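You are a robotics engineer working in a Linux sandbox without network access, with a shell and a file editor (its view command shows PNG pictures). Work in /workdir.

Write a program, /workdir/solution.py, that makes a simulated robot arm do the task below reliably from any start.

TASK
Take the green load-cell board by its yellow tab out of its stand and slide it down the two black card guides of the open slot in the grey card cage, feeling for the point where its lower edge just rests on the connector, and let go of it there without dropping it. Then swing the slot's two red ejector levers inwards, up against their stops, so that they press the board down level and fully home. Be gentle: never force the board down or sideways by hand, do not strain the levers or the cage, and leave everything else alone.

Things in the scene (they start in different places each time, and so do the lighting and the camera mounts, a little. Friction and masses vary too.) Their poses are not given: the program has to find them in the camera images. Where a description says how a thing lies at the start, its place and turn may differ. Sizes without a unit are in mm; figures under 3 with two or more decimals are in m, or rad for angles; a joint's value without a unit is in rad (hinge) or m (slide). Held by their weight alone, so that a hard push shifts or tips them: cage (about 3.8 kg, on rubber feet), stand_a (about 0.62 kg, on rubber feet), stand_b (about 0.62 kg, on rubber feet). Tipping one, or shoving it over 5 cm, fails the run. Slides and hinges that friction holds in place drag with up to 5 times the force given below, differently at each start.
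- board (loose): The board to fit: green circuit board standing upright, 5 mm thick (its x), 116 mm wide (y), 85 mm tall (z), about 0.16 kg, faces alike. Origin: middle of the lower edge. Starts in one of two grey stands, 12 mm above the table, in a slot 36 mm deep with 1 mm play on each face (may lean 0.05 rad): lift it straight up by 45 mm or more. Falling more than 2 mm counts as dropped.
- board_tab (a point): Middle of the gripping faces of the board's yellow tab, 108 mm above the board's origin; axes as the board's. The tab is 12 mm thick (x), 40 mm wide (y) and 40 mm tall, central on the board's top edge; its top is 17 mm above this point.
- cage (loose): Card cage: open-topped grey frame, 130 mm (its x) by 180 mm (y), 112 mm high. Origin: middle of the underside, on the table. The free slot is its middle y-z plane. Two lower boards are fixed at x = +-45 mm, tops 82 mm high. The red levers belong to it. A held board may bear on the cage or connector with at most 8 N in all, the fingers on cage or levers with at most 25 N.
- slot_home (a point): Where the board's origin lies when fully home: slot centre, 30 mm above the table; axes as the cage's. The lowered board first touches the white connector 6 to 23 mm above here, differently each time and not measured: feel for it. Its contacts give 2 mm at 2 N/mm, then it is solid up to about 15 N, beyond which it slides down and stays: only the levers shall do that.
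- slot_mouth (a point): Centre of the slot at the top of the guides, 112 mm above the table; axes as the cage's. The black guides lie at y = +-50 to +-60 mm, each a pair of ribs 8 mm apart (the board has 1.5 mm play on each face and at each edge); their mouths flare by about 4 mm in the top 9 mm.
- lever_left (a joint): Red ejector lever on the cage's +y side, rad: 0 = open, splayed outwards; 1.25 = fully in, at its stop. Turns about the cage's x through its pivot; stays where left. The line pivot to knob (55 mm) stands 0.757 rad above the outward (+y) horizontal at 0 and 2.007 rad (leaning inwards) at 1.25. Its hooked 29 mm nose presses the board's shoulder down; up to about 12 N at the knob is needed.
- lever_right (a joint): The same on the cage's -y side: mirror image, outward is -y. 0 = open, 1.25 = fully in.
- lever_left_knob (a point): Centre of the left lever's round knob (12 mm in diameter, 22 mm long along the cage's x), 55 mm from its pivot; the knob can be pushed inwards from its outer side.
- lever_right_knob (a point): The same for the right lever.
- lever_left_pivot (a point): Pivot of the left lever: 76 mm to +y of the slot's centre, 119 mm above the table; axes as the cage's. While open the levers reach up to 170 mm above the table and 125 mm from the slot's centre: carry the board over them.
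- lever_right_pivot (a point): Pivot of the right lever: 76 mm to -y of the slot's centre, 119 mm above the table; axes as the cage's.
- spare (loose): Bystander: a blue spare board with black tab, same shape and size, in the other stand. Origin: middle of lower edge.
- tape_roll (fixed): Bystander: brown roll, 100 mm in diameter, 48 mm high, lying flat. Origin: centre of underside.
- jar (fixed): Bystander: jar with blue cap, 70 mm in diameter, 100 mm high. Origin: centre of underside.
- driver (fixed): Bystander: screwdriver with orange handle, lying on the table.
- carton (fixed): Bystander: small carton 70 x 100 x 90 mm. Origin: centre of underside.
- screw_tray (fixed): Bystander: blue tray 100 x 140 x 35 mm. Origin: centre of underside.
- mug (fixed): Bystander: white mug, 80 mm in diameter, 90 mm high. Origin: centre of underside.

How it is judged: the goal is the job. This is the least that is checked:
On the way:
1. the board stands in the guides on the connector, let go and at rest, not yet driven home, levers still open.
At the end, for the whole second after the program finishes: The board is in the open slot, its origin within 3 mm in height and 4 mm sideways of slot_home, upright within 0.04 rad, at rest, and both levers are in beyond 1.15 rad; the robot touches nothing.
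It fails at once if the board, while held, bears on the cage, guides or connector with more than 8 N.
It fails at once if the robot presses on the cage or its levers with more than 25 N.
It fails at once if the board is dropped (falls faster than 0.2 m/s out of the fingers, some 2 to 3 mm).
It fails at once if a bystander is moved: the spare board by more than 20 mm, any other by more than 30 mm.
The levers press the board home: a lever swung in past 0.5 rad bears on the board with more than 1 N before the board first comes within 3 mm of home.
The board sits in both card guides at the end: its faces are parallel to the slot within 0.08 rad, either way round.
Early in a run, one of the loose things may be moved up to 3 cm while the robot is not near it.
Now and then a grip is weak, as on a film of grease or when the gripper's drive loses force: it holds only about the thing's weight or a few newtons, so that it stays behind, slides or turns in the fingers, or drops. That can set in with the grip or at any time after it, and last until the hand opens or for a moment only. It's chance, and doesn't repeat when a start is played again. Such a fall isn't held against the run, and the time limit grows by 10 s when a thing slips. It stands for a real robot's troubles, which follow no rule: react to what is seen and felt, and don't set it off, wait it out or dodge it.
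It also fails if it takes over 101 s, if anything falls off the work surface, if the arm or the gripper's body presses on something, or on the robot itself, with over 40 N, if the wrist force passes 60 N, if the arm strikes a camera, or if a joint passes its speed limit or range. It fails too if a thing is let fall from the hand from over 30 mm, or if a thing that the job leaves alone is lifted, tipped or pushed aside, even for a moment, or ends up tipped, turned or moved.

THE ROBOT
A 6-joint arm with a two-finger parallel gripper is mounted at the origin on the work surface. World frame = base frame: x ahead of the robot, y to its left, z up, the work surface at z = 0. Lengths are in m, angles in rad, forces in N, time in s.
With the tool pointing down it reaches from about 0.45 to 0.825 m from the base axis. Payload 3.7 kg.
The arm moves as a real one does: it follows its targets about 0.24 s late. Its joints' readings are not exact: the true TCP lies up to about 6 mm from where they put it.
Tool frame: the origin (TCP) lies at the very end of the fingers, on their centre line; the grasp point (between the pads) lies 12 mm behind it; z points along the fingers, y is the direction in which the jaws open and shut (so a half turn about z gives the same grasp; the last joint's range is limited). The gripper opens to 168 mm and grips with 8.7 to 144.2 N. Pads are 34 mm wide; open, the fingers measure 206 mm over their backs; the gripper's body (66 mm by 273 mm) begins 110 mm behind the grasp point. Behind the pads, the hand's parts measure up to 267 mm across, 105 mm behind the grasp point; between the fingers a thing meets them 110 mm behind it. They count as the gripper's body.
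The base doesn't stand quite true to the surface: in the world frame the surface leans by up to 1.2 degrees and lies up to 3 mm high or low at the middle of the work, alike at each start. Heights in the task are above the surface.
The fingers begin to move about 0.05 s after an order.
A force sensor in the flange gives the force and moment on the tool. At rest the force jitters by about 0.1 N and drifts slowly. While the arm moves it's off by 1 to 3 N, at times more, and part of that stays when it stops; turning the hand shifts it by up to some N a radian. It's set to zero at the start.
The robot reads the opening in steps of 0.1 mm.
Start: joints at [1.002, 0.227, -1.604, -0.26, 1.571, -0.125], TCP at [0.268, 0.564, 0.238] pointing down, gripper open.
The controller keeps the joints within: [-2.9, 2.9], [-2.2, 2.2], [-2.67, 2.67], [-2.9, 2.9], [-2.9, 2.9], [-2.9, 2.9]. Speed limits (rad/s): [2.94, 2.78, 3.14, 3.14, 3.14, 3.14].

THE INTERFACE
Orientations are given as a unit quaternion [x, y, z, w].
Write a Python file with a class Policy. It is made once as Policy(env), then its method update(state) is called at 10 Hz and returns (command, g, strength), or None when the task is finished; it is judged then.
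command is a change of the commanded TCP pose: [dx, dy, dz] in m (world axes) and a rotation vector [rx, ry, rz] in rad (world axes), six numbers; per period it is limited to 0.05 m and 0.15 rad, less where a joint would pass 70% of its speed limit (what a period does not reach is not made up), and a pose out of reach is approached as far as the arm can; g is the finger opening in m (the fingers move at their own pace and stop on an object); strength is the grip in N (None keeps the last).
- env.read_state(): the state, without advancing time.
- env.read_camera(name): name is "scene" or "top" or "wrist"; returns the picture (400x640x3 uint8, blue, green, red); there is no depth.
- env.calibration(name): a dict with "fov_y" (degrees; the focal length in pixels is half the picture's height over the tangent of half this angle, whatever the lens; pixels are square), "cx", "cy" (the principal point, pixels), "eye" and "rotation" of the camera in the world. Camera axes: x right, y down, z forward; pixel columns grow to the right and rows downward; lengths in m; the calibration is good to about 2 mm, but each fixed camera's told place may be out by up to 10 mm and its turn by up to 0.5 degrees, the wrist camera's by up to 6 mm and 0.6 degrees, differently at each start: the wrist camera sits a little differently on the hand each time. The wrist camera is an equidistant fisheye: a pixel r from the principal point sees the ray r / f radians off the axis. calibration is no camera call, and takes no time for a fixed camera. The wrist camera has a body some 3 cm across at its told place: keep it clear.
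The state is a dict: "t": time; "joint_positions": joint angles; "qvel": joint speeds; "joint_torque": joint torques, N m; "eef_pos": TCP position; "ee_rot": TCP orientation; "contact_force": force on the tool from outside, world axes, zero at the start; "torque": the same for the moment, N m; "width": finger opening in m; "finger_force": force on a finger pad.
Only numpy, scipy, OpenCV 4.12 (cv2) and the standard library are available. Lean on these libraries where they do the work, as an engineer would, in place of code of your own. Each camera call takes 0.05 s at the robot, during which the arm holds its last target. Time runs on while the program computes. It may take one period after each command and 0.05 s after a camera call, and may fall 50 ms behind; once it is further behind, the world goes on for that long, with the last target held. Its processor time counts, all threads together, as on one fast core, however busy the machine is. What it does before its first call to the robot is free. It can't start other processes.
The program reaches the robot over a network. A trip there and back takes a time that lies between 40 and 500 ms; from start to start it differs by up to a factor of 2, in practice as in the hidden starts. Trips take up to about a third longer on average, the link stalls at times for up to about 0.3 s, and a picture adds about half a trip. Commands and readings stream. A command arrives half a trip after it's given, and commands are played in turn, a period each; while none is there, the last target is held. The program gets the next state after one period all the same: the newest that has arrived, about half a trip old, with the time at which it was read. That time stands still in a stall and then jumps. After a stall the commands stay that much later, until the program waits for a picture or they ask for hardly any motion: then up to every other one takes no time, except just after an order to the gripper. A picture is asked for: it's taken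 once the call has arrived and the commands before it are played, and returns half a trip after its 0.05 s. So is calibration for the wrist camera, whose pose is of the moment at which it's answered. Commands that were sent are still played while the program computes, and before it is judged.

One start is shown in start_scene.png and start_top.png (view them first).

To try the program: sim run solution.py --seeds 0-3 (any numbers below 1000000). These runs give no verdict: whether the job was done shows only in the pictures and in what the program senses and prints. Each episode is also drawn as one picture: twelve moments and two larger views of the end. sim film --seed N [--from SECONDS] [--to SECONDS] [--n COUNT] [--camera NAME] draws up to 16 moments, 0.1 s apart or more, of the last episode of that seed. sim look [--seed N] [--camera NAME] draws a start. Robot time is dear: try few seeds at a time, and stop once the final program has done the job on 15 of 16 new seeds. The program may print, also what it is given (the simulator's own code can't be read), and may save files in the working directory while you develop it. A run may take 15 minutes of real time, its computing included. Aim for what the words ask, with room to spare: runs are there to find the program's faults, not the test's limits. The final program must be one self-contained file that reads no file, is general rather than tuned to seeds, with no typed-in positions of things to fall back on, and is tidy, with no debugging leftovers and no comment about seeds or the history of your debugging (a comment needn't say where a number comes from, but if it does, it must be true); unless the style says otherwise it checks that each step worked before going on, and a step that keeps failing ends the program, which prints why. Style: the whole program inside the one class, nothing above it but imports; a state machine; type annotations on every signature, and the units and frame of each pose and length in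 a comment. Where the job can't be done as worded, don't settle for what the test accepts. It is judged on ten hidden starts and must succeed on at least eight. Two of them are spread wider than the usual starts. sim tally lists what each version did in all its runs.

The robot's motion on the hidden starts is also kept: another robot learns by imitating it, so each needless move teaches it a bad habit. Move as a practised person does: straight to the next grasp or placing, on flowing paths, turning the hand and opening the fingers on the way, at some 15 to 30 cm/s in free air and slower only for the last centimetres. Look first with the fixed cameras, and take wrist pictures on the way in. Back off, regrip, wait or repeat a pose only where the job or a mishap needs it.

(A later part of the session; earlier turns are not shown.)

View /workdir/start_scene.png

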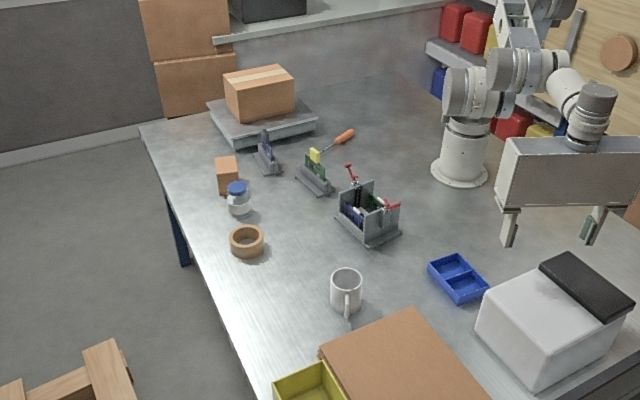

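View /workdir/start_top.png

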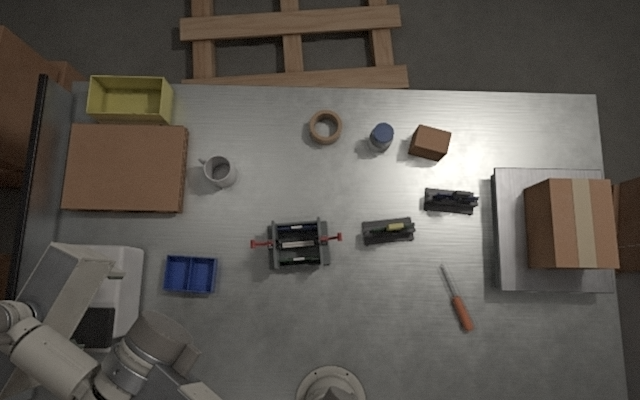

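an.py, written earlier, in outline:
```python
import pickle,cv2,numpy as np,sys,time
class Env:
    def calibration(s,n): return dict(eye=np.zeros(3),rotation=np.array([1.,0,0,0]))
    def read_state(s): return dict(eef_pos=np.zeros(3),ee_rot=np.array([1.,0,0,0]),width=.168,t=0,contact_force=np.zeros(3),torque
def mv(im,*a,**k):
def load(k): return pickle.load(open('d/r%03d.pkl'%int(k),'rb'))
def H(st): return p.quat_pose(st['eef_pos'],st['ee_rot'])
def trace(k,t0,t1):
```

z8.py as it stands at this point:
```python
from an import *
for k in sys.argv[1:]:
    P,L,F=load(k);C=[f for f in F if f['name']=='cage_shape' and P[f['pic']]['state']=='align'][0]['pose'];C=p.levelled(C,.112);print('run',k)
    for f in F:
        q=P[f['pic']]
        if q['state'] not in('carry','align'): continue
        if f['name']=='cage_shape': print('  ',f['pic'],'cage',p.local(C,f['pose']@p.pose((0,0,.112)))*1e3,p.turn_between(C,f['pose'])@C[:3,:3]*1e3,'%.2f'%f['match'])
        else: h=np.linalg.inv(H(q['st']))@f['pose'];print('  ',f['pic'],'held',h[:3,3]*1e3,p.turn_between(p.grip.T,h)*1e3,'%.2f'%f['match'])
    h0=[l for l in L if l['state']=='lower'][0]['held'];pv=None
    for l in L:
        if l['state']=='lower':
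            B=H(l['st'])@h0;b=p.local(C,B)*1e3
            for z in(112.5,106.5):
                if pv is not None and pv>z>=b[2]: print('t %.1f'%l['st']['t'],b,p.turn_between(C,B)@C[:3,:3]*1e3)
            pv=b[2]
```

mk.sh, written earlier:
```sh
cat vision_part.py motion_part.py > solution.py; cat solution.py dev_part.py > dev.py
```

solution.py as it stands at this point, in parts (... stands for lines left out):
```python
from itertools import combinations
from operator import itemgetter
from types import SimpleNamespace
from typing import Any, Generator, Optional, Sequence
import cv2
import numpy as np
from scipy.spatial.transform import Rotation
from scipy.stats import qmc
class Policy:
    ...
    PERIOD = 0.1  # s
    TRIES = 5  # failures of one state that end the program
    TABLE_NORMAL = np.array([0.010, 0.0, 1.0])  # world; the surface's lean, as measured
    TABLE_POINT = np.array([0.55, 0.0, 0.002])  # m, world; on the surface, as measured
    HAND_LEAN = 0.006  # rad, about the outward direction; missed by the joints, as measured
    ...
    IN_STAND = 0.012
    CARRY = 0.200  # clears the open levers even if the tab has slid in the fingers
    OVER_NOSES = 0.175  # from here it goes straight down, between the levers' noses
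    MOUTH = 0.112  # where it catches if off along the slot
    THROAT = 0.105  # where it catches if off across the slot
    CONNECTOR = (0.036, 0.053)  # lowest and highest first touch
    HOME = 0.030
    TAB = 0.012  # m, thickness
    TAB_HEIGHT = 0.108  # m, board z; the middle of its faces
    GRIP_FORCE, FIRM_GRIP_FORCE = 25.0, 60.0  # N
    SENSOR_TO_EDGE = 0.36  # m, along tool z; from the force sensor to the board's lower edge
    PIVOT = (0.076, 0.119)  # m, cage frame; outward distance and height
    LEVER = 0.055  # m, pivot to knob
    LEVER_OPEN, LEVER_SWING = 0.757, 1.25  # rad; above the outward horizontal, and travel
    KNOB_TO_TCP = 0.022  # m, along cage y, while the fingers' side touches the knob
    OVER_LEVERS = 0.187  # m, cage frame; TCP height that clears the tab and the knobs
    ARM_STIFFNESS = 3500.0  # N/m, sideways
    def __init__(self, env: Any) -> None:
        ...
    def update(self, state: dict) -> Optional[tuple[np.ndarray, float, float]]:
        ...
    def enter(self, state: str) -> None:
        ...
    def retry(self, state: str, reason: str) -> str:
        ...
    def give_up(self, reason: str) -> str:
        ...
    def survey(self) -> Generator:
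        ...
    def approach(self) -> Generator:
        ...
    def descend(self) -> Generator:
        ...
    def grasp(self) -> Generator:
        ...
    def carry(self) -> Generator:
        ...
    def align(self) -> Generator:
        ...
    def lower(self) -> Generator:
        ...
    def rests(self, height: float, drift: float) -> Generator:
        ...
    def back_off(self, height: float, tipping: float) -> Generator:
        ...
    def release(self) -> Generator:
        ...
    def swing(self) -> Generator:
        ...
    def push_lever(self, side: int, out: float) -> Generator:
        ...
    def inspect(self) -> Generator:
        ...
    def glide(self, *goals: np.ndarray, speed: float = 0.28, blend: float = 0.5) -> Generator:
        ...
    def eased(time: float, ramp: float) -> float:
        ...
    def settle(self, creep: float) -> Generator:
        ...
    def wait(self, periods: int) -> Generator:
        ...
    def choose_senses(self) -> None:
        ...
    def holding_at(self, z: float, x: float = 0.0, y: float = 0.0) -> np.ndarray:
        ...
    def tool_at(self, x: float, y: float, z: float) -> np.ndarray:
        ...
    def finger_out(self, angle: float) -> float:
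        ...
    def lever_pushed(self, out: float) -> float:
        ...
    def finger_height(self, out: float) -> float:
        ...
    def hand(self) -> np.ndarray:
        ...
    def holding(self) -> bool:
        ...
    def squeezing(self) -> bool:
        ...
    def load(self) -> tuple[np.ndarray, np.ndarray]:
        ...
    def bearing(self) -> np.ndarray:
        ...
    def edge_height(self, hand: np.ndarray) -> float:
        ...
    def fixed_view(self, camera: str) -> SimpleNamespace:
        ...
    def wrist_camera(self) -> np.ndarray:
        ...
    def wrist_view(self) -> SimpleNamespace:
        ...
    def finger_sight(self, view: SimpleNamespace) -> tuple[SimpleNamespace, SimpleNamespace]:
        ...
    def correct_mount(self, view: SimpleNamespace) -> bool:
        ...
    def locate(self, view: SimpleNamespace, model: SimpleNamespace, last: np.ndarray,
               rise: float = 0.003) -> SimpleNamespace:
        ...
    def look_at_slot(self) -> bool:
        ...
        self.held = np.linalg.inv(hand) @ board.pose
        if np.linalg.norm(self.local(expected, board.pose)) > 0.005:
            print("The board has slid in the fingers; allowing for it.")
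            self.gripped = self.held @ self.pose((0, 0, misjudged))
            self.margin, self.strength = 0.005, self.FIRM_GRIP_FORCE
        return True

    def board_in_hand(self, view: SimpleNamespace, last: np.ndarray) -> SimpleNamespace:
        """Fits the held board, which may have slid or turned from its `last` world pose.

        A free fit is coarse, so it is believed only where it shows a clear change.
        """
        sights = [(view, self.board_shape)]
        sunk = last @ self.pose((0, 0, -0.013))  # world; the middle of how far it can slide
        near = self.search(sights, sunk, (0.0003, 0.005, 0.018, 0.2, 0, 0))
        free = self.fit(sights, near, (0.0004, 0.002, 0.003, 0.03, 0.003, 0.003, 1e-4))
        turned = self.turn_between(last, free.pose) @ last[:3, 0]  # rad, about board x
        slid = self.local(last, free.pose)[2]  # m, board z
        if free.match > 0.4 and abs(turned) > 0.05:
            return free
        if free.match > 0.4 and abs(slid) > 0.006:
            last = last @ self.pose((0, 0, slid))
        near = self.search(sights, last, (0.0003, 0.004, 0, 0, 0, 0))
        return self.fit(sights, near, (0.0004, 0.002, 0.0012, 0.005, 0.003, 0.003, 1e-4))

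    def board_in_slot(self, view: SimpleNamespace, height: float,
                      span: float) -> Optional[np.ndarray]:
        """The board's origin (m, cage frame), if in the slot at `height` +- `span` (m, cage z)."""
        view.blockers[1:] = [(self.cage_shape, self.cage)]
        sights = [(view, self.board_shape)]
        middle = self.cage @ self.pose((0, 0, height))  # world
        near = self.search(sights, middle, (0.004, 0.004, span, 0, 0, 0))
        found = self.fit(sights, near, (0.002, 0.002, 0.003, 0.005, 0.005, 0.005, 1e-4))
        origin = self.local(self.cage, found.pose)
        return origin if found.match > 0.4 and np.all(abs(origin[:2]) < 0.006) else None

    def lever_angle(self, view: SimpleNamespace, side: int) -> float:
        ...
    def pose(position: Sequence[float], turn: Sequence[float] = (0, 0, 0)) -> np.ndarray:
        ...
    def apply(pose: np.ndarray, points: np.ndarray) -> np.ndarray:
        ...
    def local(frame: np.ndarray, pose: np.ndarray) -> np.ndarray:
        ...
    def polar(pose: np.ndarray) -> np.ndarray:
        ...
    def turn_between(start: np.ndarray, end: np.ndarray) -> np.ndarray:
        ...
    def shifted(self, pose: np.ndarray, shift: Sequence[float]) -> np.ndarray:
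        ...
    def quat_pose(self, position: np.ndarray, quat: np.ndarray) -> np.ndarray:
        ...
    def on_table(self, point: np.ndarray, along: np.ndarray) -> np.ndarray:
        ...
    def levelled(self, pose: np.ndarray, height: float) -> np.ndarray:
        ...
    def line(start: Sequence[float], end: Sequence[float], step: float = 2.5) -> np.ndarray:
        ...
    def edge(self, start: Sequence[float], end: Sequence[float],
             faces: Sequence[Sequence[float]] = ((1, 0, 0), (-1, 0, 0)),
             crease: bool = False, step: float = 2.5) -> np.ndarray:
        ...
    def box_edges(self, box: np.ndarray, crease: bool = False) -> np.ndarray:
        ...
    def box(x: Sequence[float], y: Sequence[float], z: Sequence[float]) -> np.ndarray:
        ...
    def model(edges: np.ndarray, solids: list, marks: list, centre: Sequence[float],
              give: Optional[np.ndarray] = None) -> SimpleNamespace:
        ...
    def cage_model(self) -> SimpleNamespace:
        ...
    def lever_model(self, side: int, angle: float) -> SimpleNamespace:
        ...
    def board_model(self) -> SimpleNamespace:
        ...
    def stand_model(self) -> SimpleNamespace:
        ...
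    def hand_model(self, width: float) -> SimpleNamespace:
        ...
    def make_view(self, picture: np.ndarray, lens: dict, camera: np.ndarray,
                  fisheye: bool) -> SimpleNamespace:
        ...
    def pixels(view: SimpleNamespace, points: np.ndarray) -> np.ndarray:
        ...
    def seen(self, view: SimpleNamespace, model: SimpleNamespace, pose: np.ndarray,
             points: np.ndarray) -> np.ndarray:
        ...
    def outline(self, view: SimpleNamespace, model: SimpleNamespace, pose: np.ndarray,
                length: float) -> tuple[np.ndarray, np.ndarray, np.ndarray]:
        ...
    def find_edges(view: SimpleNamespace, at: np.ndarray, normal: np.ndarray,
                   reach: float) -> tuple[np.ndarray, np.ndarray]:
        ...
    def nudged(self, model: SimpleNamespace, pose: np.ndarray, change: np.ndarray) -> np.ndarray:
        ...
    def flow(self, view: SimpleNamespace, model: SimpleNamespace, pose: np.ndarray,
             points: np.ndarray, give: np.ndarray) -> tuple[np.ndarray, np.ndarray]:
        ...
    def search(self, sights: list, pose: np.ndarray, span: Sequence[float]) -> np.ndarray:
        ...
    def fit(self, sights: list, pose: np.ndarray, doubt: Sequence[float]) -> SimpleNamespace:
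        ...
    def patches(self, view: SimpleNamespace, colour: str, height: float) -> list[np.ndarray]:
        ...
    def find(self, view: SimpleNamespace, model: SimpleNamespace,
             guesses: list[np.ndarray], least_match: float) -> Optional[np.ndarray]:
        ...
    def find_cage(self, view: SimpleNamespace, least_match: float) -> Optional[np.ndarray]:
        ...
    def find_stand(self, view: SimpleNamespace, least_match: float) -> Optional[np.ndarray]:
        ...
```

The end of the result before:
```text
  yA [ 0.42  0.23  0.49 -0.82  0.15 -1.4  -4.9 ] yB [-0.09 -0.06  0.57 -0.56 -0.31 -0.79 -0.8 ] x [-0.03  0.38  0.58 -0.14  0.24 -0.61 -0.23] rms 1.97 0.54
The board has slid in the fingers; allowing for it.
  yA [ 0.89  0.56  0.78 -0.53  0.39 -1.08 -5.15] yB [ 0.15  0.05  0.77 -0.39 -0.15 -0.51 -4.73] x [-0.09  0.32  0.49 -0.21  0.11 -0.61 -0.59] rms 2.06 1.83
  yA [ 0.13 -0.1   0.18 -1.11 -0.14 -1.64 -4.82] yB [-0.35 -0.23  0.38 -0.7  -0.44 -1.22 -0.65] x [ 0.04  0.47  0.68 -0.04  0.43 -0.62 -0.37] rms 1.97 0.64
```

```bash
cd /workdir && export OMP_NUM_THREADS=1 OPENBLAS_NUM_THREADS=1; cat > z13.py <<'E'
from an import *
R=[]
for k in (7,8,9,10,15,16,18,19,20,21,22,23,24,25):
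    P,L,F=load(k);held=[l for l in L if l['state']=='lower'][0]['held']
    for q in [q for q in P if q['state'] in('carry','align')][:2]:
        h=H(q['st']);v=p.make_view(q['im'],q['c'],h@q['mount'],True);v.blockers=[(p.hand_model(q['st']['width']),h)];S=[(v,p.board_shape)];o=''
        for dz,t in((0,0),(-2,.004),(2,-.004),(0,.07),(0,-.07),(8,.12),(8,-.12)):
            true=h@held;last=p.nudged(p.board_shape,true,np.array([0,0,dz/1e3,t,0,0]))
            b=p.fit(S,p.search(S,last@p.pose((0,0,-.013)),(0.0003, 0.005, 0.018, 0.2, 0, 0)),(0.0004, 0.002, 0.003, 0.03, 0.003, 0.003, 1e-4))
            sl=p.local(last,b.pose)[2];l2=last@p.pose((0,0,sl*(abs(sl)>.006)))
            a=p.fit(S,p.search(S,l2,(.0003,.004,0,0,0,0)),(0.0004, 0.002, 0.0012, 0.005, 0.003, 0.003, 1e-4))
            o+='| %4.0f %+.2f '%(p.turn_between(last,b.pose)@last[:3,0]*1e3,b.match-a.match)
        print('%2d'%k,o)
E
python3 z13.py
```

```text
 7 |  -23 +0.02 |  -25 +0.07 |   -8 +0.11 |  -95 +0.20 |   50 +0.07 | -144 +0.33 |  107 +0.38 
 7 |  -31 +0.03 |  -42 +0.04 |  -34 +0.12 | -101 +0.36 |   54 +0.06 | -137 +0.42 |  101 +0.34 
 8 |  -20 -0.06 |  -25 -0.06 |  -18 +0.00 |  -86 +0.15 |   47 +0.14 | -131 +0.28 |   99 +0.26 
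 8 |  -12 +0.00 |  -15 +0.00 |  -46 -0.03 | -109 +0.29 |   59 +0.20 | -129 +0.21 |   77 +0.22 
 9 |  -15 +0.03 |  -15 +0.03 |   -6 +0.02 |  -83 +0.29 |   57 +0.09 | -128 +0.50 |  102 +0.33 
 9 |   10 +0.00 |    8 +0.00 |   14 +0.02 |  -61 +0.20 |   83 +0.10 | -107 +0.25 |  104 +0.30 
10 |  -31 +0.00 |  -38 +0.03 |  -35 +0.05 |  -99 +0.25 |   43 +0.22 | -143 +0.35 |   96 +0.34 
10 |   -8 +0.02 |   -2 +0.01 |    9 -0.01 |  -68 +0.24 |   74 +0.04 | -119 +0.26 |  127 +0.19 
15 |  -15 +0.03 |  -24 +0.01 |   -8 +0.01 |  -89 +0.23 |   49 +0.17 | -138 +0.20 |  102 +0.28 
15 |  -23 -0.02 |  -46 -0.06 |  -21 +0.04 |  -92 +0.27 |   27 +0.19 | -144 +0.43 |   93 +0.33 
16 |    8 -0.09 |    2 +0.00 |    7 -0.18 |  -75 +0.23 |   72 +0.10 | -111 +0.20 |  132 -0.00 
16 |    3 -0.01 |   -5 -0.01 |   -6 -0.07 |  -75 +0.32 |   63 +0.16 | -127 +0.38 |  119 +0.27 
18 |    1 +0.00 |  -12 +0.07 |    7 +0.01 |  -69 +0.22 |   73 +0.20 | -111 +0.28 |  129 +0.15 
18 |   19 +0.04 |   16 +0.06 |   30 +0.05 |  -54 +0.23 |   90 +0.45 |  -96 +0.44 |  139 +0.48 
19 |    9 +0.00 |    8 +0.00 |   16 -0.03 |  -57 +0.10 |   78 +0.16 | -111 +0.34 |  116 +0.33 
19 |   18 +0.03 |   13 +0.03 |   21 +0.07 |  -45 +0.10 |   85 +0.12 |  -94 +0.24 |  138 +0.36 
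20 |  -18 +0.02 |  -21 +0.00 |   -9 -0.02 |  -85 +0.22 |   50 +0.09 | -130 +0.39 |  102 +0.16 
20 |  -45 -0.11 |  -40 -0.06 |  -24 +0.03 |  -94 +0.30 |   32 +0.20 | -139 +0.50 |   93 +0.29 
21 |   11 -0.01 |   14 +0.06 |   21 +0.00 |  -43 +0.25 |   88 +0.25 | -101 +0.30 |  131 +0.19 
21 |    2 +0.02 |   -8 -0.04 |   32 +0.00 |  -76 +0.14 |   86 +0.13 | -121 +0.18 |  115 +0.17 
22 |   16 +0.03 |   14 +0.04 |   26 +0.01 |  -63 +0.25 |   89 +0.21 |  -99 +0.40 |  142 +0.19 
22 |    1 +0.01 |   -3 +0.02 |    4 -0.04 |  -55 +0.08 |   71 +0.19 |  -99 +0.16 |  142 +0.31 
23 |   15 -0.02 |   11 -0.04 |   19 -0.04 |   -1 -0.01 |   72 +0.16 | -111 +0.12 |  191 +0.10 
23 |  -27 +0.05 |  -27 +0.04 |  -18 -0.05 |  -92 +0.09 |   45 +0.06 | -143 +0.16 |   97 +0.27 
24 |   -6 +0.00 |  -13 +0.01 |  -25 +0.01 |  -80 -0.03 |   31 +0.15 | -144 +0.30 |   86 +0.31 
24 |    2 +0.01 |    2 -0.01 |    5 +0.03 |  -65 +0.24 |   70 +0.22 | -120 +0.41 |  119 +0.37 
25 |  -51 +0.08 |  -46 -0.01 |  -41 +0.01 | -116 +0.06 |   25 +0.02 | -157 +0.22 |   88 +0.02 
25 | -122 +0.13 |  -35 +0.14 |  -24 +0.04 | -101 +0.23 |   38 +0.20 | -138 +0.29 |   94 +0.29
```

```bash
cd /workdir && export OMP_NUM_THREADS=1 OPENBLAS_NUM_THREADS=1; cat > z14.py <<'E'
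from an import *
ims=[]
for k,j in ((25,0),(25,1),(20,1)):
    P,L,F=load(k);held=[l for l in L if l['state']=='lower'][0]['held']
    q=[q for q in P if q['state'] in('carry','align')][j]
    h=H(q['st']);v=p.make_view(q['im'],q['c'],h@q['mount'],True);v.blockers=[(p.hand_model(q['st']['width']),h)];S=[(v,p.board_shape)]
    last=h@held;n=p.search(S,last@p.pose((0,0,-.013)),(0.0003, 0.005, 0.018, 0.2, 0, 0))
    b=p.fit(S,n,(0.0004, 0.002, 0.003, 0.03, 0.003, 0.003, 1e-4));print(p.local(last,n)*1e3,p.local(last,b.pose)*1e3)
    for T in(last,b.pose): ims.append(draw(p,v,[(p.board_shape,T,0)],(50,150),6,(355,215)))
sheet(ims,6)
E
python3 z14.py
```

View /workdir/d/v0.png

```text
[-0.38 -3.69  2.18] [-0.74 -3.8   3.35]
[  0.2  -13.29  -5.89] [  0.6  -13.93  -9.07]
[-0.29 -4.93  3.41] [ 0.14 -3.69  2.46]
```

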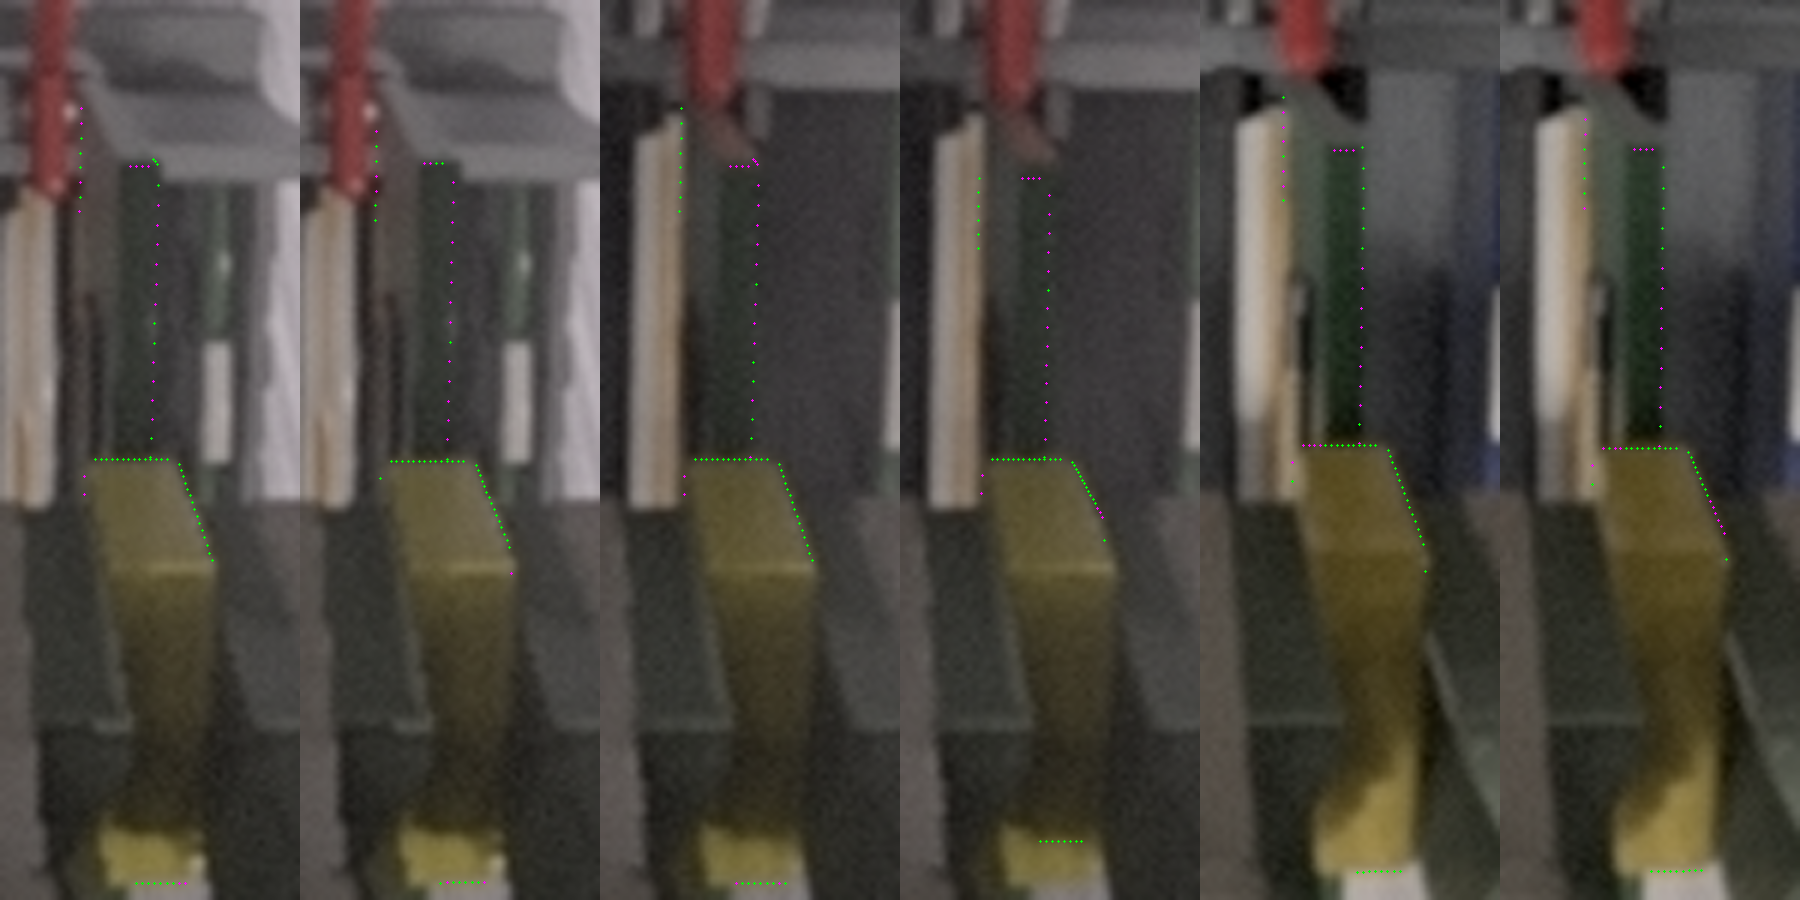

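```bash
cd /workdir && export OMP_NUM_THREADS=1 OPENBLAS_NUM_THREADS=1; python3 - <<'E'
s=open('solution.py').read()
def between(a,b,new):
    global s
    i=s.index(a);j=s.index(b,i);s=s[:i]+new+s[j:]
between('    def board_in_hand(','    def board_in_slot','''    def board_in_hand(self, view: SimpleNamespace, last: np.ndarray) -> SimpleNamespace:
        """Fits the held board, which may have slid or turned from its `last` world pose.

        A free fit is coarse, so it is believed only where it shows a clear
        change and matches the picture better.
        """
        sights = [(view, self.board_shape)]
        found = self.fit_square(sights, last)
        sunk = last @ self.pose((0, 0, -0.013))  # world; the middle of how far it can slide
        near = self.search(sights, sunk, (0.0003, 0.005, 0.018, 0.2, 0, 0))
        free = self.fit(sights, near, (0.0004, 0.002, 0.003, 0.03, 0.003, 0.003, 1e-4))
        slide = self.local(last, free.pose)[2]  # m, board z
        if abs(slide) > 0.005:
            slid = self.fit_square(sights, last @ self.pose((0, 0, slide)))
            if slid.match > found.match + 0.04:
                found = slid
        turn = self.turn_between(last, free.pose) @ last[:3, 0]  # rad, about board x
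        return free if abs(turn) > 0.05 and free.match > found.match + 0.12 else found

    def fit_square(self, sights: list, pose: np.ndarray) -> SimpleNamespace:
        """Fits the held board at about the height and turn of a world pose."""
        near = self.search(sights, pose, (0.0003, 0.004, 0, 0, 0, 0))
        return self.fit(sights, near, (0.0004, 0.002, 0.0012, 0.005, 0.003, 0.003, 1e-4))

''')
open('solution.py','w').write(s)
E
cat > z13.py <<'E'
from an import *
R=[]
cases=((0,0),(-2,.004),(2,-.004),(-3,0),(7,0),(12,0),(17,0),(0,.07),(0,-.07),(8,.12),(8,-.12))
for k in (7,8,9,10,15,16,18,19,20,21,22,23,24,25):
    P,L,F=load(k);held=[l for l in L if l['state']=='lower'][0]['held']
    for q in [q for q in P if q['state'] in('carry','align')][:2]:
        h=H(q['st']);v=p.make_view(q['im'],q['c'],h@q['mount'],True);v.blockers=[(p.hand_model(q['st']['width']),h)]
        R.append([p.local(h@held,p.board_in_hand(v,p.nudged(p.board_shape,h@held,np.array([0,0,dz/1e3,t,0,0]))).pose)[1:]*1e3 for dz,t in cases])
R=abs(np.array(R))
for i,c in enumerate(cases): print(c,'median',np.median(R[:,i],0),'max',R[:,i].max(0),'bad',((R[:,i,0]>3.5)|(R[:,i,1]>5)).sum(),'of',len(R))
E
python3 z13.py
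```

```text
(0, 0) median [0.15 0.3 ] max [0.68 1.15] bad 0 of 28
(-2, 0.004) median [0.18 1.59] max [0.61 2.3 ] bad 0 of 28
(2, -0.004) median [0.23 1.26] max [1.25 3.48] bad 0 of 28
(-3, 0) median [0.75 2.13] max [1.3  4.02] bad 0 of 28
(7, 0) median [0.3  0.92] max [1.88 6.9 ] bad 5 of 28
(12, 0) median [0.28 0.76] max [ 3.21 11.56] bad 2 of 28
(17, 0) median [0.29 0.88] max [ 4.73 17.09] bad 2 of 28
(0, 0.07) median [2.25 0.68] max [6.95 2.42] bad 8 of 28
(0, -0.07) median [5.64 0.61] max [8.01 2.48] bad 16 of 28
(8, 0.12) median [1.41 0.96] max [13.15  8.91] bad 1 of 28
(8, -0.12) median [1.83 1.34] max [8.99 9.98] bad 4 of 28
```

```bash
cd /workdir && export OMP_NUM_THREADS=1 OPENBLAS_NUM_THREADS=1; awk 'length>100{print NR": "$0}' solution.py; python3 -m pyflakes solution.py; sh mk.sh; md5sum solution.py; sim run dev.py --seeds 200-203 | grep -v "drawn\|printed"; python3 sm.py 26 27 28 29 | cut -c1-150 | grep -v fits
```

```text
43aacd006709fedba634e13daa0e26f6  solution.py
seed 200: ran (45.98 s, 0.41 s of it while the program computed)
  peaks (forces smoothed over 0.04 s; joint_speed as a share of its limit): {'wrist_N': 16.12, 'joint_speed': 0.27}
    The board has slid in the fingers; allowing for it.
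    Done: the levers are in at 1.24 and 1.27 rad, with the board under them.
    /workdir/d/r026.pkl  survey@0.1 approach@0.6 descend@4.5 grasp@5.8 carry@6.2 align@11.2 lower@12.4 release@28.5 swing@29.0 swing@35.6 inspect@43.3 done@44.6
seed 201: ran (45.0 s, 0.53 s of it while the program computed)
  peaks (forces smoothed over 0.04 s; joint_speed as a share of its limit): {'wrist_N': 15.41, 'joint_speed': 0.28}
    Done: the levers are in at 1.26 and 1.26 rad, with the board under them.
    /workdir/d/r027.pkl  survey@0.1 approach@0.8 descend@4.9 grasp@6.3 carry@6.8 align@11.9 lower@13.3 release@25.9 swing@26.5 swing@35.2 inspect@42.3 done@43.6
seed 202: ran (48.83 s, 0.62 s of it while the program computed)
  peaks (forces smoothed over 0.04 s; joint_speed as a share of its limit): {'wrist_N': 17.45, 'joint_speed': 0.24}
    Done: the levers are in at 1.26 and 1.27 rad, with the board under them.
    /workdir/d/r028.pkl  survey@0.1 approach@0.8 descend@5.6 grasp@7.0 carry@7.5 align@12.7 lower@14.2 release@28.1 swing@28.7 swing@37.7 inspect@46.1 done@47.4
seed 203: ran (45.36 s, 0.7 s of it while the program computed)
  peaks (forces smoothed over 0.04 s; joint_speed as a share of its limit): {'wrist_N': 15.31, 'joint_speed': 0.26}
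    Done: the levers are in at 1.24 and 1.26 rad, with the board under them.
    /workdir/d/r029.pkl  survey@0.1 approach@1.0 descend@5.3 grasp@6.6 carry@7.0 align@12.1 lower@13.6 release@27.8 swing@28.4 swing@34.5 inspect@42.7 done@43.9
4 run
== run 26
 lower: endz 37.2 maxFz 3.7 preFz -0.01..1.17 side x -0.05..0.18 y -0.08..0.02 held [-0.06  0.07 95.77] [ 0.51 -0.94  1.18] cage n [ 10.     0.   999.
 lever +1 stop 74.9 z 164.9 peak 14.1 [ 3.73 12.66 -4.9 ] 132:5/-2 122:5/-2 112:6/-2 104:5/-1 96:5/-1 88:9/-3 80:12/-3
 lever -1 stop 74.5 z 165.6 peak 15.9 [ -6.23 -13.19   6.33] 132:12/3 122:5/-3 112:5/-5 104:5/-5 96:6/-4 88:7/-3 80:7/-2
 cage moved [  0.62  -0.22 111.96] hand [ 0.97 -1.96  2.86]
== run 27
 lower: endz 44.0 maxFz 3.0 preFz -0.33..1.26 side x -0.08..0.03 y -0.11..-0.02 held [-0.03 -0.29 92.4 ] [-0.1  -0.85  0.15] cage n [ 10.     0.   999
 lever +1 stop 74.7 z 164.2 peak 16.3 [-1.53 14.21  7.76] 132:7/-3 122:7/-2 112:6/-2 104:7/-2 96:12/1 88:12/6 80:12/4
 lever -1 stop 74.6 z 165.9 peak 10.2 [-2.47 -9.08  3.93] 132:6/2 122:5/4 112:5/5 104:3/2 96:3/-2 88:3/-4 80:4/-4
 cage moved [  0.19   0.29 113.6 ] hand [-1.25 -0.99  2.43]
== run 28
 lower: endz 39.8 maxFz 3.7 preFz -0.14..1.40 side x -0.03..0.05 y -0.05..0.03 held [-0.39 -0.28 91.62] [-0.12 -1.16 -1.41] cage n [ 10.     0.   999.
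 lever +1 stop 74.7 z 165.0 peak 17.2 [-1.32 15.03  8.23] 132:8/-4 122:8/-3 112:8/-1 104:9/1 96:9/3 88:14/3 80:12/8
 lever -1 stop 74.7 z 163.6 peak 14.8 [ -0.8 -14.8  -0.5] 132:6/-6 122:6/-6 112:8/-4 104:8/-1 96:9/3 88:10/-3 80:10/-4
 cage moved [ -0.24  -0.12 113.92] hand [-4.74 -2.54  2.68]
== run 29
 lower: endz 39.3 maxFz 4.3 preFz 0.23..1.35 side x -0.11..0.05 y -0.18..-0.06 held [-0.86 -0.05 93.13] [ 0.2  -1.34 -0.18] cage n [ 10.     0.   999.
 lever +1 stop 74.7 z 164.3 peak 12.3 [ 4.75 10.44 -4.41] 132:5/-2 122:4/-0 112:5/2 104:4/2 96:4/1 88:9/-3 80:10/-4
 lever -1 stop 74.6 z 164.9 peak 14.8 [ -5.84 -12.05   6.37] 132:11/2 122:10/4 112:5/-5 104:6/-5 96:7/-1 88:7/1 80:7/0
 cage moved [  0.55   0.02 113.35] hand [-1.71  0.41  6.61]
```

```bash
cd /workdir && export OMP_NUM_THREADS=1 OPENBLAS_NUM_THREADS=1; python3 z8.py 26; python3 an.py 26 | sed -n 3,6p | cut -c1-60; sim run dev.py --seeds 204-207 | grep -v "drawn\|printed";sim run dev.py --seeds 208-211 | grep -v "drawn\|printed"; python3 sm.py 30 31 32 33 34 35 36 37 | cut -c1-112 | grep -v fits
```

```text
run 26
   3 cage [ -0.74 -30.99 110.77] [-0.61 -0.1  -2.76] 0.35
   3 cage [ -0.26   0.06 110.3 ] [-0.33  0.64  1.56] 0.91
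   3 held [ 0.56 -0.87 92.07] [ 3.43 -1.91 -0.02] 0.67
   3 held [-2.12 -0.64 95.46] [  3.49 -20.34  -0.4 ] 0.68
   4 cage [  0.   0. 112.] [-0.39  1.85 -0.  ] 0.86
   4 held [ 1.24 -0.26 90.18] [-0.15  1.34  0.65] 0.75
   4 held [-2.    0.09 94.96] [ -0.2  -22.11   1.25] 0.84
   4 held [-0.06  0.07 95.77] [ 0.51 -0.94  1.18] 0.84
t 13.1 [ -0.02  -0.45 112.27] [0.31 0.49 0.07]
t 15.8 [  0.    -0.25 106.33] [ 1.25 -0.19 -0.07]
2 hand [ 0.97 -1.96  2.86] [ -0.55  -4.17 999.99] d [ 0.03 -
2 stand [ 444.93 -143.32    1.35] [  9.33   0.47 999.96] d [
3 cage_ [539.84 262.61   1.61] [ 10.03   0.62 999.95] d [-3.
3 cage_ [546.58 292.95   1.07] [ 10.69   0.19 999.94] d [0.1
seed 204: ran (43.43 s, 0.51 s of it while the program computed)
  peaks (forces smoothed over 0.04 s; joint_speed as a share of its limit): {'wrist_N': 14.64, 'joint_speed': 0.27}
    Done: the levers are in at 1.24 and 1.25 rad, with the board under them.
    /workdir/d/r033.pkl  survey@0.1 approach@0.7 descend@4.9 grasp@6.3 carry@6.7 align@12.0 lower@13.3 release@24.6 swing@25.2 swing@31.9 inspect@40.7 done@42.0
seed 205: ran (48.15 s, 0.53 s of it while the program computed)
  peaks (forces smoothed over 0.04 s; joint_speed as a share of its limit): {'wrist_N': 16.34, 'joint_speed': 0.24}
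    Done: the levers are in at 1.26 and 1.26 rad, with the board under them.
    /workdir/d/r030.pkl  survey@0.1 approach@0.7 descend@5.7 grasp@7.0 carry@7.4 align@12.9 lower@14.3 release@29.2 swing@29.8 swing@38.6 inspect@45.4 done@46.7
seed 206: ran (42.17 s, 0.65 s of it while the program computed)
  peaks (forces smoothed over 0.04 s; joint_speed as a share of its limit): {'wrist_N': 16.53, 'joint_speed': 0.28}
    Done: the levers are in at 1.26 and 1.27 rad, with the board under them.
    /workdir/d/r031.pkl  survey@0.1 approach@0.8 descend@4.9 grasp@6.3 carry@6.7 align@11.4 lower@12.8 release@23.8 swing@24.3 swing@33.5 inspect@39.6 done@40.7
seed 207: ran (43.63 s, 0.47 s of it while the program computed)
  peaks (forces smoothed over 0.04 s; joint_speed as a share of its limit): {'wrist_N': 13.31, 'joint_speed': 0.21}
    Done: the levers are in at 1.25 and 1.26 rad, with the board under them.
    /workdir/d/r032.pkl  survey@0.1 approach@0.6 descend@5.1 grasp@6.5 carry@6.8 align@12.0 lower@13.2 release@26.1 swing@26.6 swing@33.8 inspect@41.1 done@42.2
4 run
seed 208: ran (47.24 s, 0.85 s of it while the program computed)
  peaks (forces smoothed over 0.04 s; joint_speed as a share of its limit): {'wrist_N': 17.79, 'joint_speed': 0.27}
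    Done: the levers are in at 1.25 and 1.26 rad, with the board under them.
    /workdir/d/r036.pkl  survey@0.1 approach@0.8 descend@5.1 grasp@6.6 carry@7.1 align@12.6 lower@13.9 release@27.2 swing@27.7 swing@38.2 inspect@44.6 done@45.8
seed 209: ran (42.53 s, 0.47 s of it while the program computed)
  peaks (forces smoothed over 0.04 s; joint_speed as a share of its limit): {'wrist_N': 17.9, 'joint_speed': 0.23}
    Done: the levers are in at 1.25 and 1.25 rad, with the board under them.
    /workdir/d/r035.pkl  survey@0.0 approach@0.5 descend@5.3 grasp@6.9 carry@7.3 align@12.8 lower@14.1 release@26.9 swing@27.6 swing@33.8 inspect@40.1 done@41.1
seed 210: ran (45.75 s, 0.67 s of it while the program computed)
  peaks (forces smoothed over 0.04 s; joint_speed as a share of its limit): {'wrist_N': 17.14, 'joint_speed': 0.23}
    Done: the levers are in at 1.25 and 1.26 rad, with the board under them.
    /workdir/d/r034.pkl  survey@0.0 approach@1.0 descend@5.6 grasp@6.9 carry@7.3 align@11.9 lower@13.1 release@23.8 swing@24.3 swing@34.7 inspect@43.1 done@44.4
seed 211: ran (49.06 s, 0.63 s of it while the program computed)
  peaks (forces smoothed over 0.04 s; joint_speed as a share of its limit): {'wrist_N': 14.56, 'joint_speed': 0.24}
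    Done: the levers are in at 1.26 and 1.26 rad, with the board under them.
    /workdir/d/r037.pkl  survey@0.1 approach@0.7 descend@5.1 grasp@6.5 carry@6.9 align@11.6 lower@13.1 release@28.8 swing@29.3 swing@37.4 inspect@46.3 done@47.6
4 run
== run 30
 lower: endz 37.7 maxFz 4.2 preFz 0.18..1.51 side x -0.11..0.01 y -0.09..0.04 held [ 0.12 -0.31 90.57] [ 0.15  0
 lever +1 stop 74.7 z 165.4 peak 17.0 [ 0.49 15.6   6.7 ] 132:8/-4 122:8/-2 112:8/-2 104:9/-0 96:9/4 88:9/2 80:1
 lever -1 stop 74.6 z 164.3 peak 16.3 [ -6.27 -13.53   6.68] 132:8/-0 122:8/3 112:5/-4 104:5/-6 96:6/-5 88:6/-4 
 cage moved [ -0.16   0.01 113.68] hand [ 3.95 -2.73 -1.34]
== run 31
 lower: endz 48.1 maxFz 3.2 preFz -0.26..1.20 side x -0.17..-0.03 y -0.05..0.11 held [ 0.55 -0.4  91.32] [ 2.34 
 lever +1 stop 74.8 z 164.3 peak 16.6 [-0.17 15.35  6.21] 132:7/-3 122:7/-2 112:7/-3 104:11/-4 96:14/6 88:12/6 8
 lever -1 stop 74.6 z 164.1 peak 11.6 [ -2.6  -10.2    4.77] 132:3/-4 122:4/-3 112:4/-2 104:4/-4 96:4/-1 88:5/-0
 cage moved [  0.52  -0.04 113.35] hand [ 2.06 -0.48  2.46]
== run 32
 lower: endz 42.4 maxFz 3.0 preFz -0.60..0.94 side x -0.07..0.02 y -0.04..0.07 held [-0.49 -0.5  91.9 ] [-0.92  
 lever +1 stop 74.9 z 164.4 peak 13.4 [-1.04 11.91  6.07] 132:6/-3 122:6/-1 112:5/-2 104:5/-3 96:10/-3 88:12/1 8
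 lever -1 stop 74.4 z 165.8 peak 11.7 [-2.37 -9.78  6.  ] 132:9/2 122:9/5 112:5/-1 104:5/-4 96:5/-6 88:6/-4 80:6
 cage moved [ -0.27   0.28 112.84] hand [ 4.35 -3.76  1.63]
== run 33
 lower: endz 47.7 maxFz 2.9 preFz -0.35..0.70 side x -0.12..0.02 y -0.05..0.12 held [ 0.04 -0.49 90.98] [ 1.56 -
 lever +1 stop 74.7 z 164.0 peak 11.4 [-0.51 10.3   4.78] 132:3/-3 122:4/0 112:6/1 104:9/-2 96:9/1 88:9/2 80:9/1
 lever -1 stop 74.7 z 163.2 peak 15.2 [ -3.38 -13.63   5.83] 132:7/-5 122:8/-3 112:10/-0 104:9/-1 96:9/-3 88:9/2
 cage moved [  0.21   0.29 111.66] hand [-1.39 -1.61  2.89]
== run 34
 lower: endz 50.0 maxFz 3.1 preFz -0.16..1.12 side x -0.08..0.05 y -0.10..0.01 held [-0.6  -0.08 92.09] [-0.67  
 lever +1 stop 74.7 z 164.6 peak 17.3 [-0.98 15.    8.48] 132:7/-5 122:7/-5 112:9/-3 104:14/3 96:14/8 88:13/6 80
 lever -1 stop 74.8 z 163.8 peak 13.3 [ -2.28 -11.94   5.35] 132:6/-6 122:7/-4 112:9/-1 104:8/2 96:8/0 88:8/-1 8
 cage moved [ -0.06   0.04 112.78] hand [-3.59  3.15  1.81]
== run 35
 lower: endz 43.1 maxFz 3.8 preFz -0.17..1.48 side x -0.12..0.04 y -0.04..0.05 held [-0.43 -0.36 90.88] [ 0.11 -
 lever +1 stop 74.8 z 164.7 peak 11.7 [ 0.14 11.28  3.14] 132:4/-2 122:5/1 112:6/3 104:6/4 96:9/1 88:10/-1 80:10
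 lever -1 stop 74.6 z 164.0 peak 18.4 [ -6.87 -15.59   6.95] 132:6/1 122:4/0 112:3/-3 104:3/-3 96:4/-4 88:4/-5 8
 cage moved [  0.26   0.18 114.  ] hand [-0.4  -1.17 -1.48]
== run 36
 lower: endz 41.3 maxFz 2.7 preFz -0.38..0.88 side x -0.03..0.07 y -0.13..-0.02 held [-0.38 -0.02 91.25] [-0.28 
 lever +1 stop 74.7 z 165.1 peak 18.3 [ 0.27 16.64  7.71] 132:8/-5 122:9/-3 112:10/-1 104:10/2 96:10/4 88:15/6 8
 lever -1 stop 74.7 z 164.5 peak 13.3 [ -4.69 -11.82   3.86] 132:4/-5 122:5/-5 112:5/-4 104:5/-5 96:5/-5 88:7/-5
 cage moved [  0.25   0.08 113.26] hand [ 1.65  2.55 -2.59]
== run 37
 lower: endz 34.2 maxFz 3.5 preFz -0.27..1.01 side x -0.01..0.08 y -0.10..0.01 held [-0.34 -0.15 91.74] [-0.03 -
 lever +1 stop 74.7 z 165.1 peak 15.4 [-1.25 13.51  7.34] 132:8/-1 122:8/1 112:7/-1 104:6/-1 96:6/1 88:7/0 80:11
 lever -1 stop 74.7 z 164.5 peak 14.7 [ -3.57 -11.33   8.74] 132:7/-3 122:8/-1 112:8/2 104:8/2 96:8/-0 88:8/0 80
 cage moved [  0.81  -0.12 112.79] hand [ 1.5  -1.16  0.15]
```

```bash
cd /workdir && export OMP_NUM_THREADS=1 OPENBLAS_NUM_THREADS=1; sim run solution.py --seeds 212-215 | grep -v "printed"; md5sum solution.py; python3 - <<'E'
import cv2,glob,numpy as np
ims=[]
for s in range(200,216):
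    f=glob.glob(f'pics/film_*_{s}.png')[-1];im=cv2.imread(f)[675:,:600][105:255,255:375]
    im=cv2.resize(im,None,fx=2.0,fy=2.0,interpolation=cv2.INTER_CUBIC);cv2.putText(im,str(s),(4,20),0,.6,(0,255,255),2);ims.append(im)
cv2.imwrite('d/v0.png',np.vstack([np.hstack(ims[i:i+8]) for i in(0,8)]))
E
sim tally | tail -8
```

View /workdir/d/v0.png

```text
seed 212: ran (47.65 s, 0.73 s of it while the program computed)
  peaks (forces smoothed over 0.04 s; joint_speed as a share of its limit): {'wrist_N': 17.21, 'joint_speed': 0.27}
    Done: the levers are in at 1.26 and 1.26 rad, with the board under them.
seed 213: ran (47.26 s, 1.31 s of it while the program computed)
  peaks (forces smoothed over 0.04 s; joint_speed as a share of its limit): {'wrist_N': 13.67, 'joint_speed': 0.24}
    Done: the levers are in at 1.25 and 1.24 rad, with the board under them.
seed 214: ran (45.43 s, 1.38 s of it while the program computed)
  peaks (forces smoothed over 0.04 s; joint_speed as a share of its limit): {'wrist_N': 16.57, 'joint_speed': 0.22}
    Done: the levers are in at 1.25 and 1.26 rad, with the board under them.
seed 215: ran (42.63 s, 1.11 s of it while the program computed)
  peaks (forces smoothed over 0.04 s; joint_speed as a share of its limit): {'wrist_N': 15.15, 'joint_speed': 0.26}
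    Done: the levers are in at 1.25 and 1.25 rad, with the board under them.
seed 212 drawn, picture: /workdir/pics/film_47_212.png
seed 213 drawn, picture: /workdir/pics/film_47_213.png
seed 214 drawn, picture: /workdir/pics/film_47_214.png
seed 215 drawn, picture: /workdir/pics/film_47_215.png
4 run
43aacd006709fedba634e13daa0e26f6  solution.py
version 12, fb.py: 1 runs, on seeds 10; peak wrist force 12 N, highest fall 0 mm, largest shift of a thing to be left alone 2 mm
version 13, fp.py: 4 runs, on seeds 8,11-13; peak wrist force 7 N, highest fall 0 mm, largest shift of a thing to be left alone 2 mm
version 14, fa.py: 1 runs, on seeds 24; peak wrist force 18 N, highest fall 0 mm, largest shift of a thing to be left alone 2 mm
version 15, dev.py: 4 runs, on seeds 100-103; peak wrist force 18 N, highest fall 0 mm, largest shift of a thing to be left alone 2 mm
version 16, fa.py: 1 runs, on seeds 1; peak wrist force 13 N, highest fall 0 mm, largest shift of a thing to be left alone 2 mm
version 17, fa.py: 1 runs, on seeds 100; peak wrist force 21 N, highest fall 0 mm, largest shift of a thing to be left alone 1 mm
version 18, dev.py: 12 runs, on seeds 200-211; peak wrist force 18 N, highest fall 0 mm, largest shift of a thing to be left alone 2 mm
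version 19, solution.py as it stands: 4 runs, on seeds 212-215; peak wrist force 17 N, highest fall 0 mm, largest shift of a thing to be left alone 2 mm
```

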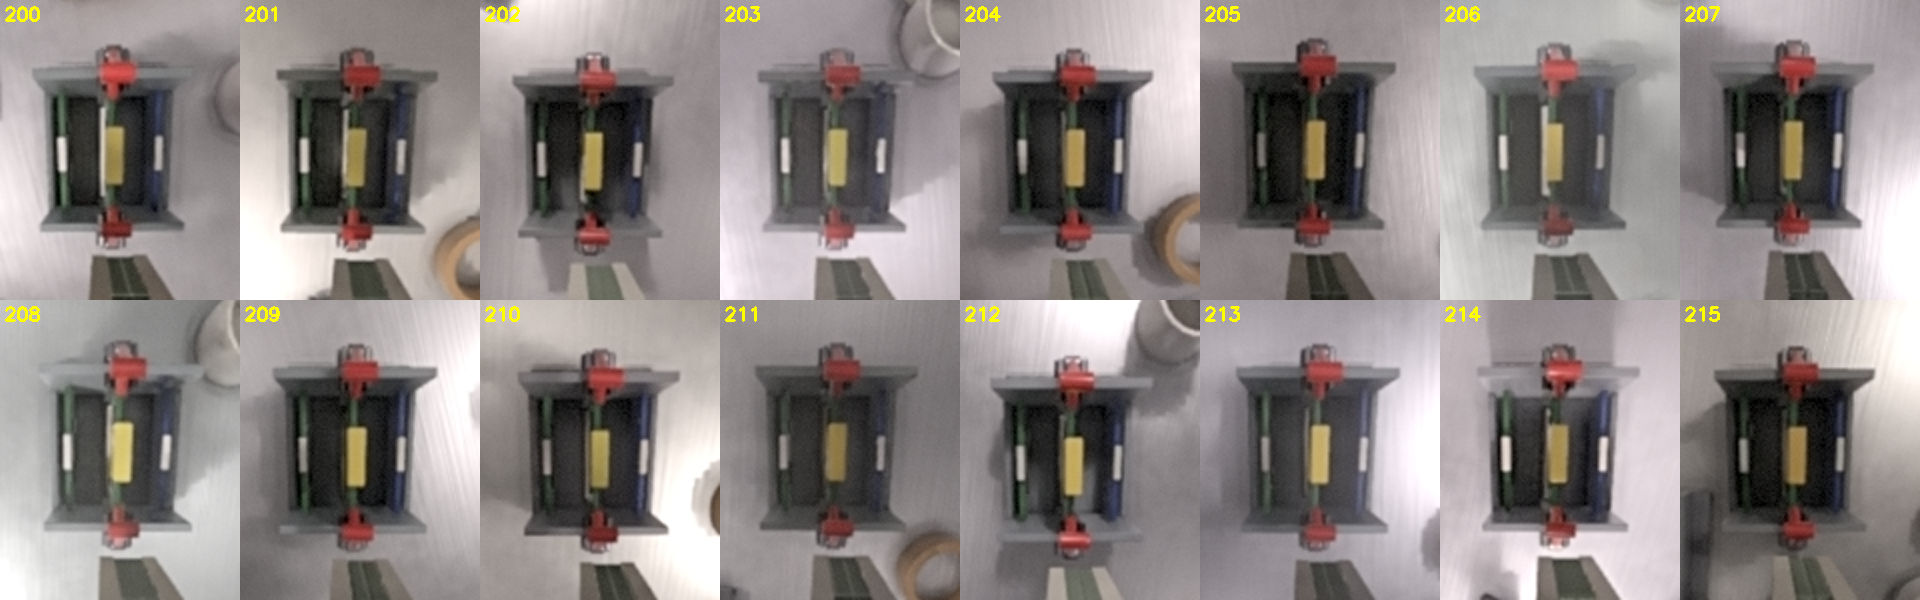

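```bash
cd /workdir && python3 - <<'E'
import ast,re
s=open('solution.py').read();t=ast.parse(s)
print([type(n).__name__ for n in t.body])
for f in ast.walk(t):
    if isinstance(f,ast.FunctionDef):
        if f.returns is None or any(a.annotation is None for a in f.args.args if a.arg!='self'): print('unannotated',f.name)
        if len(re.findall(r'\b'+f.name+r'\b',s))<2: print('unused',f.name)
for c in set(re.findall(r'\b[A-Z][A-Z_]{2,}\b',s)):
    if s.count(c)<2 and 'cv2.'+c not in s: print('once',c)
print(len(s.splitlines()),re.findall(r'(?i)seed|debug|open\(',s))
E
grep -n "measured" solution.py
```

```text
['ImportFrom', 'ImportFrom', 'ImportFrom', 'ImportFrom', 'Import', 'Import', 'ImportFrom', 'ImportFrom', 'ClassDef']
unused __init__
unused update
1051 []
22:    Board and slot are measured in the same wrist picture, so that the errors
35:    TABLE_NORMAL = np.array([0.010, 0.0, 1.0])  # world; the surface's lean, as measured
36:    TABLE_POINT = np.array([0.55, 0.0, 0.002])  # m, world; on the surface, as measured
37:    HAND_LEAN = 0.006  # rad, about the outward direction; missed by the joints, as measured
67:        # Poses of the board in the tool frame: as it was gripped, and as last measured.
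```

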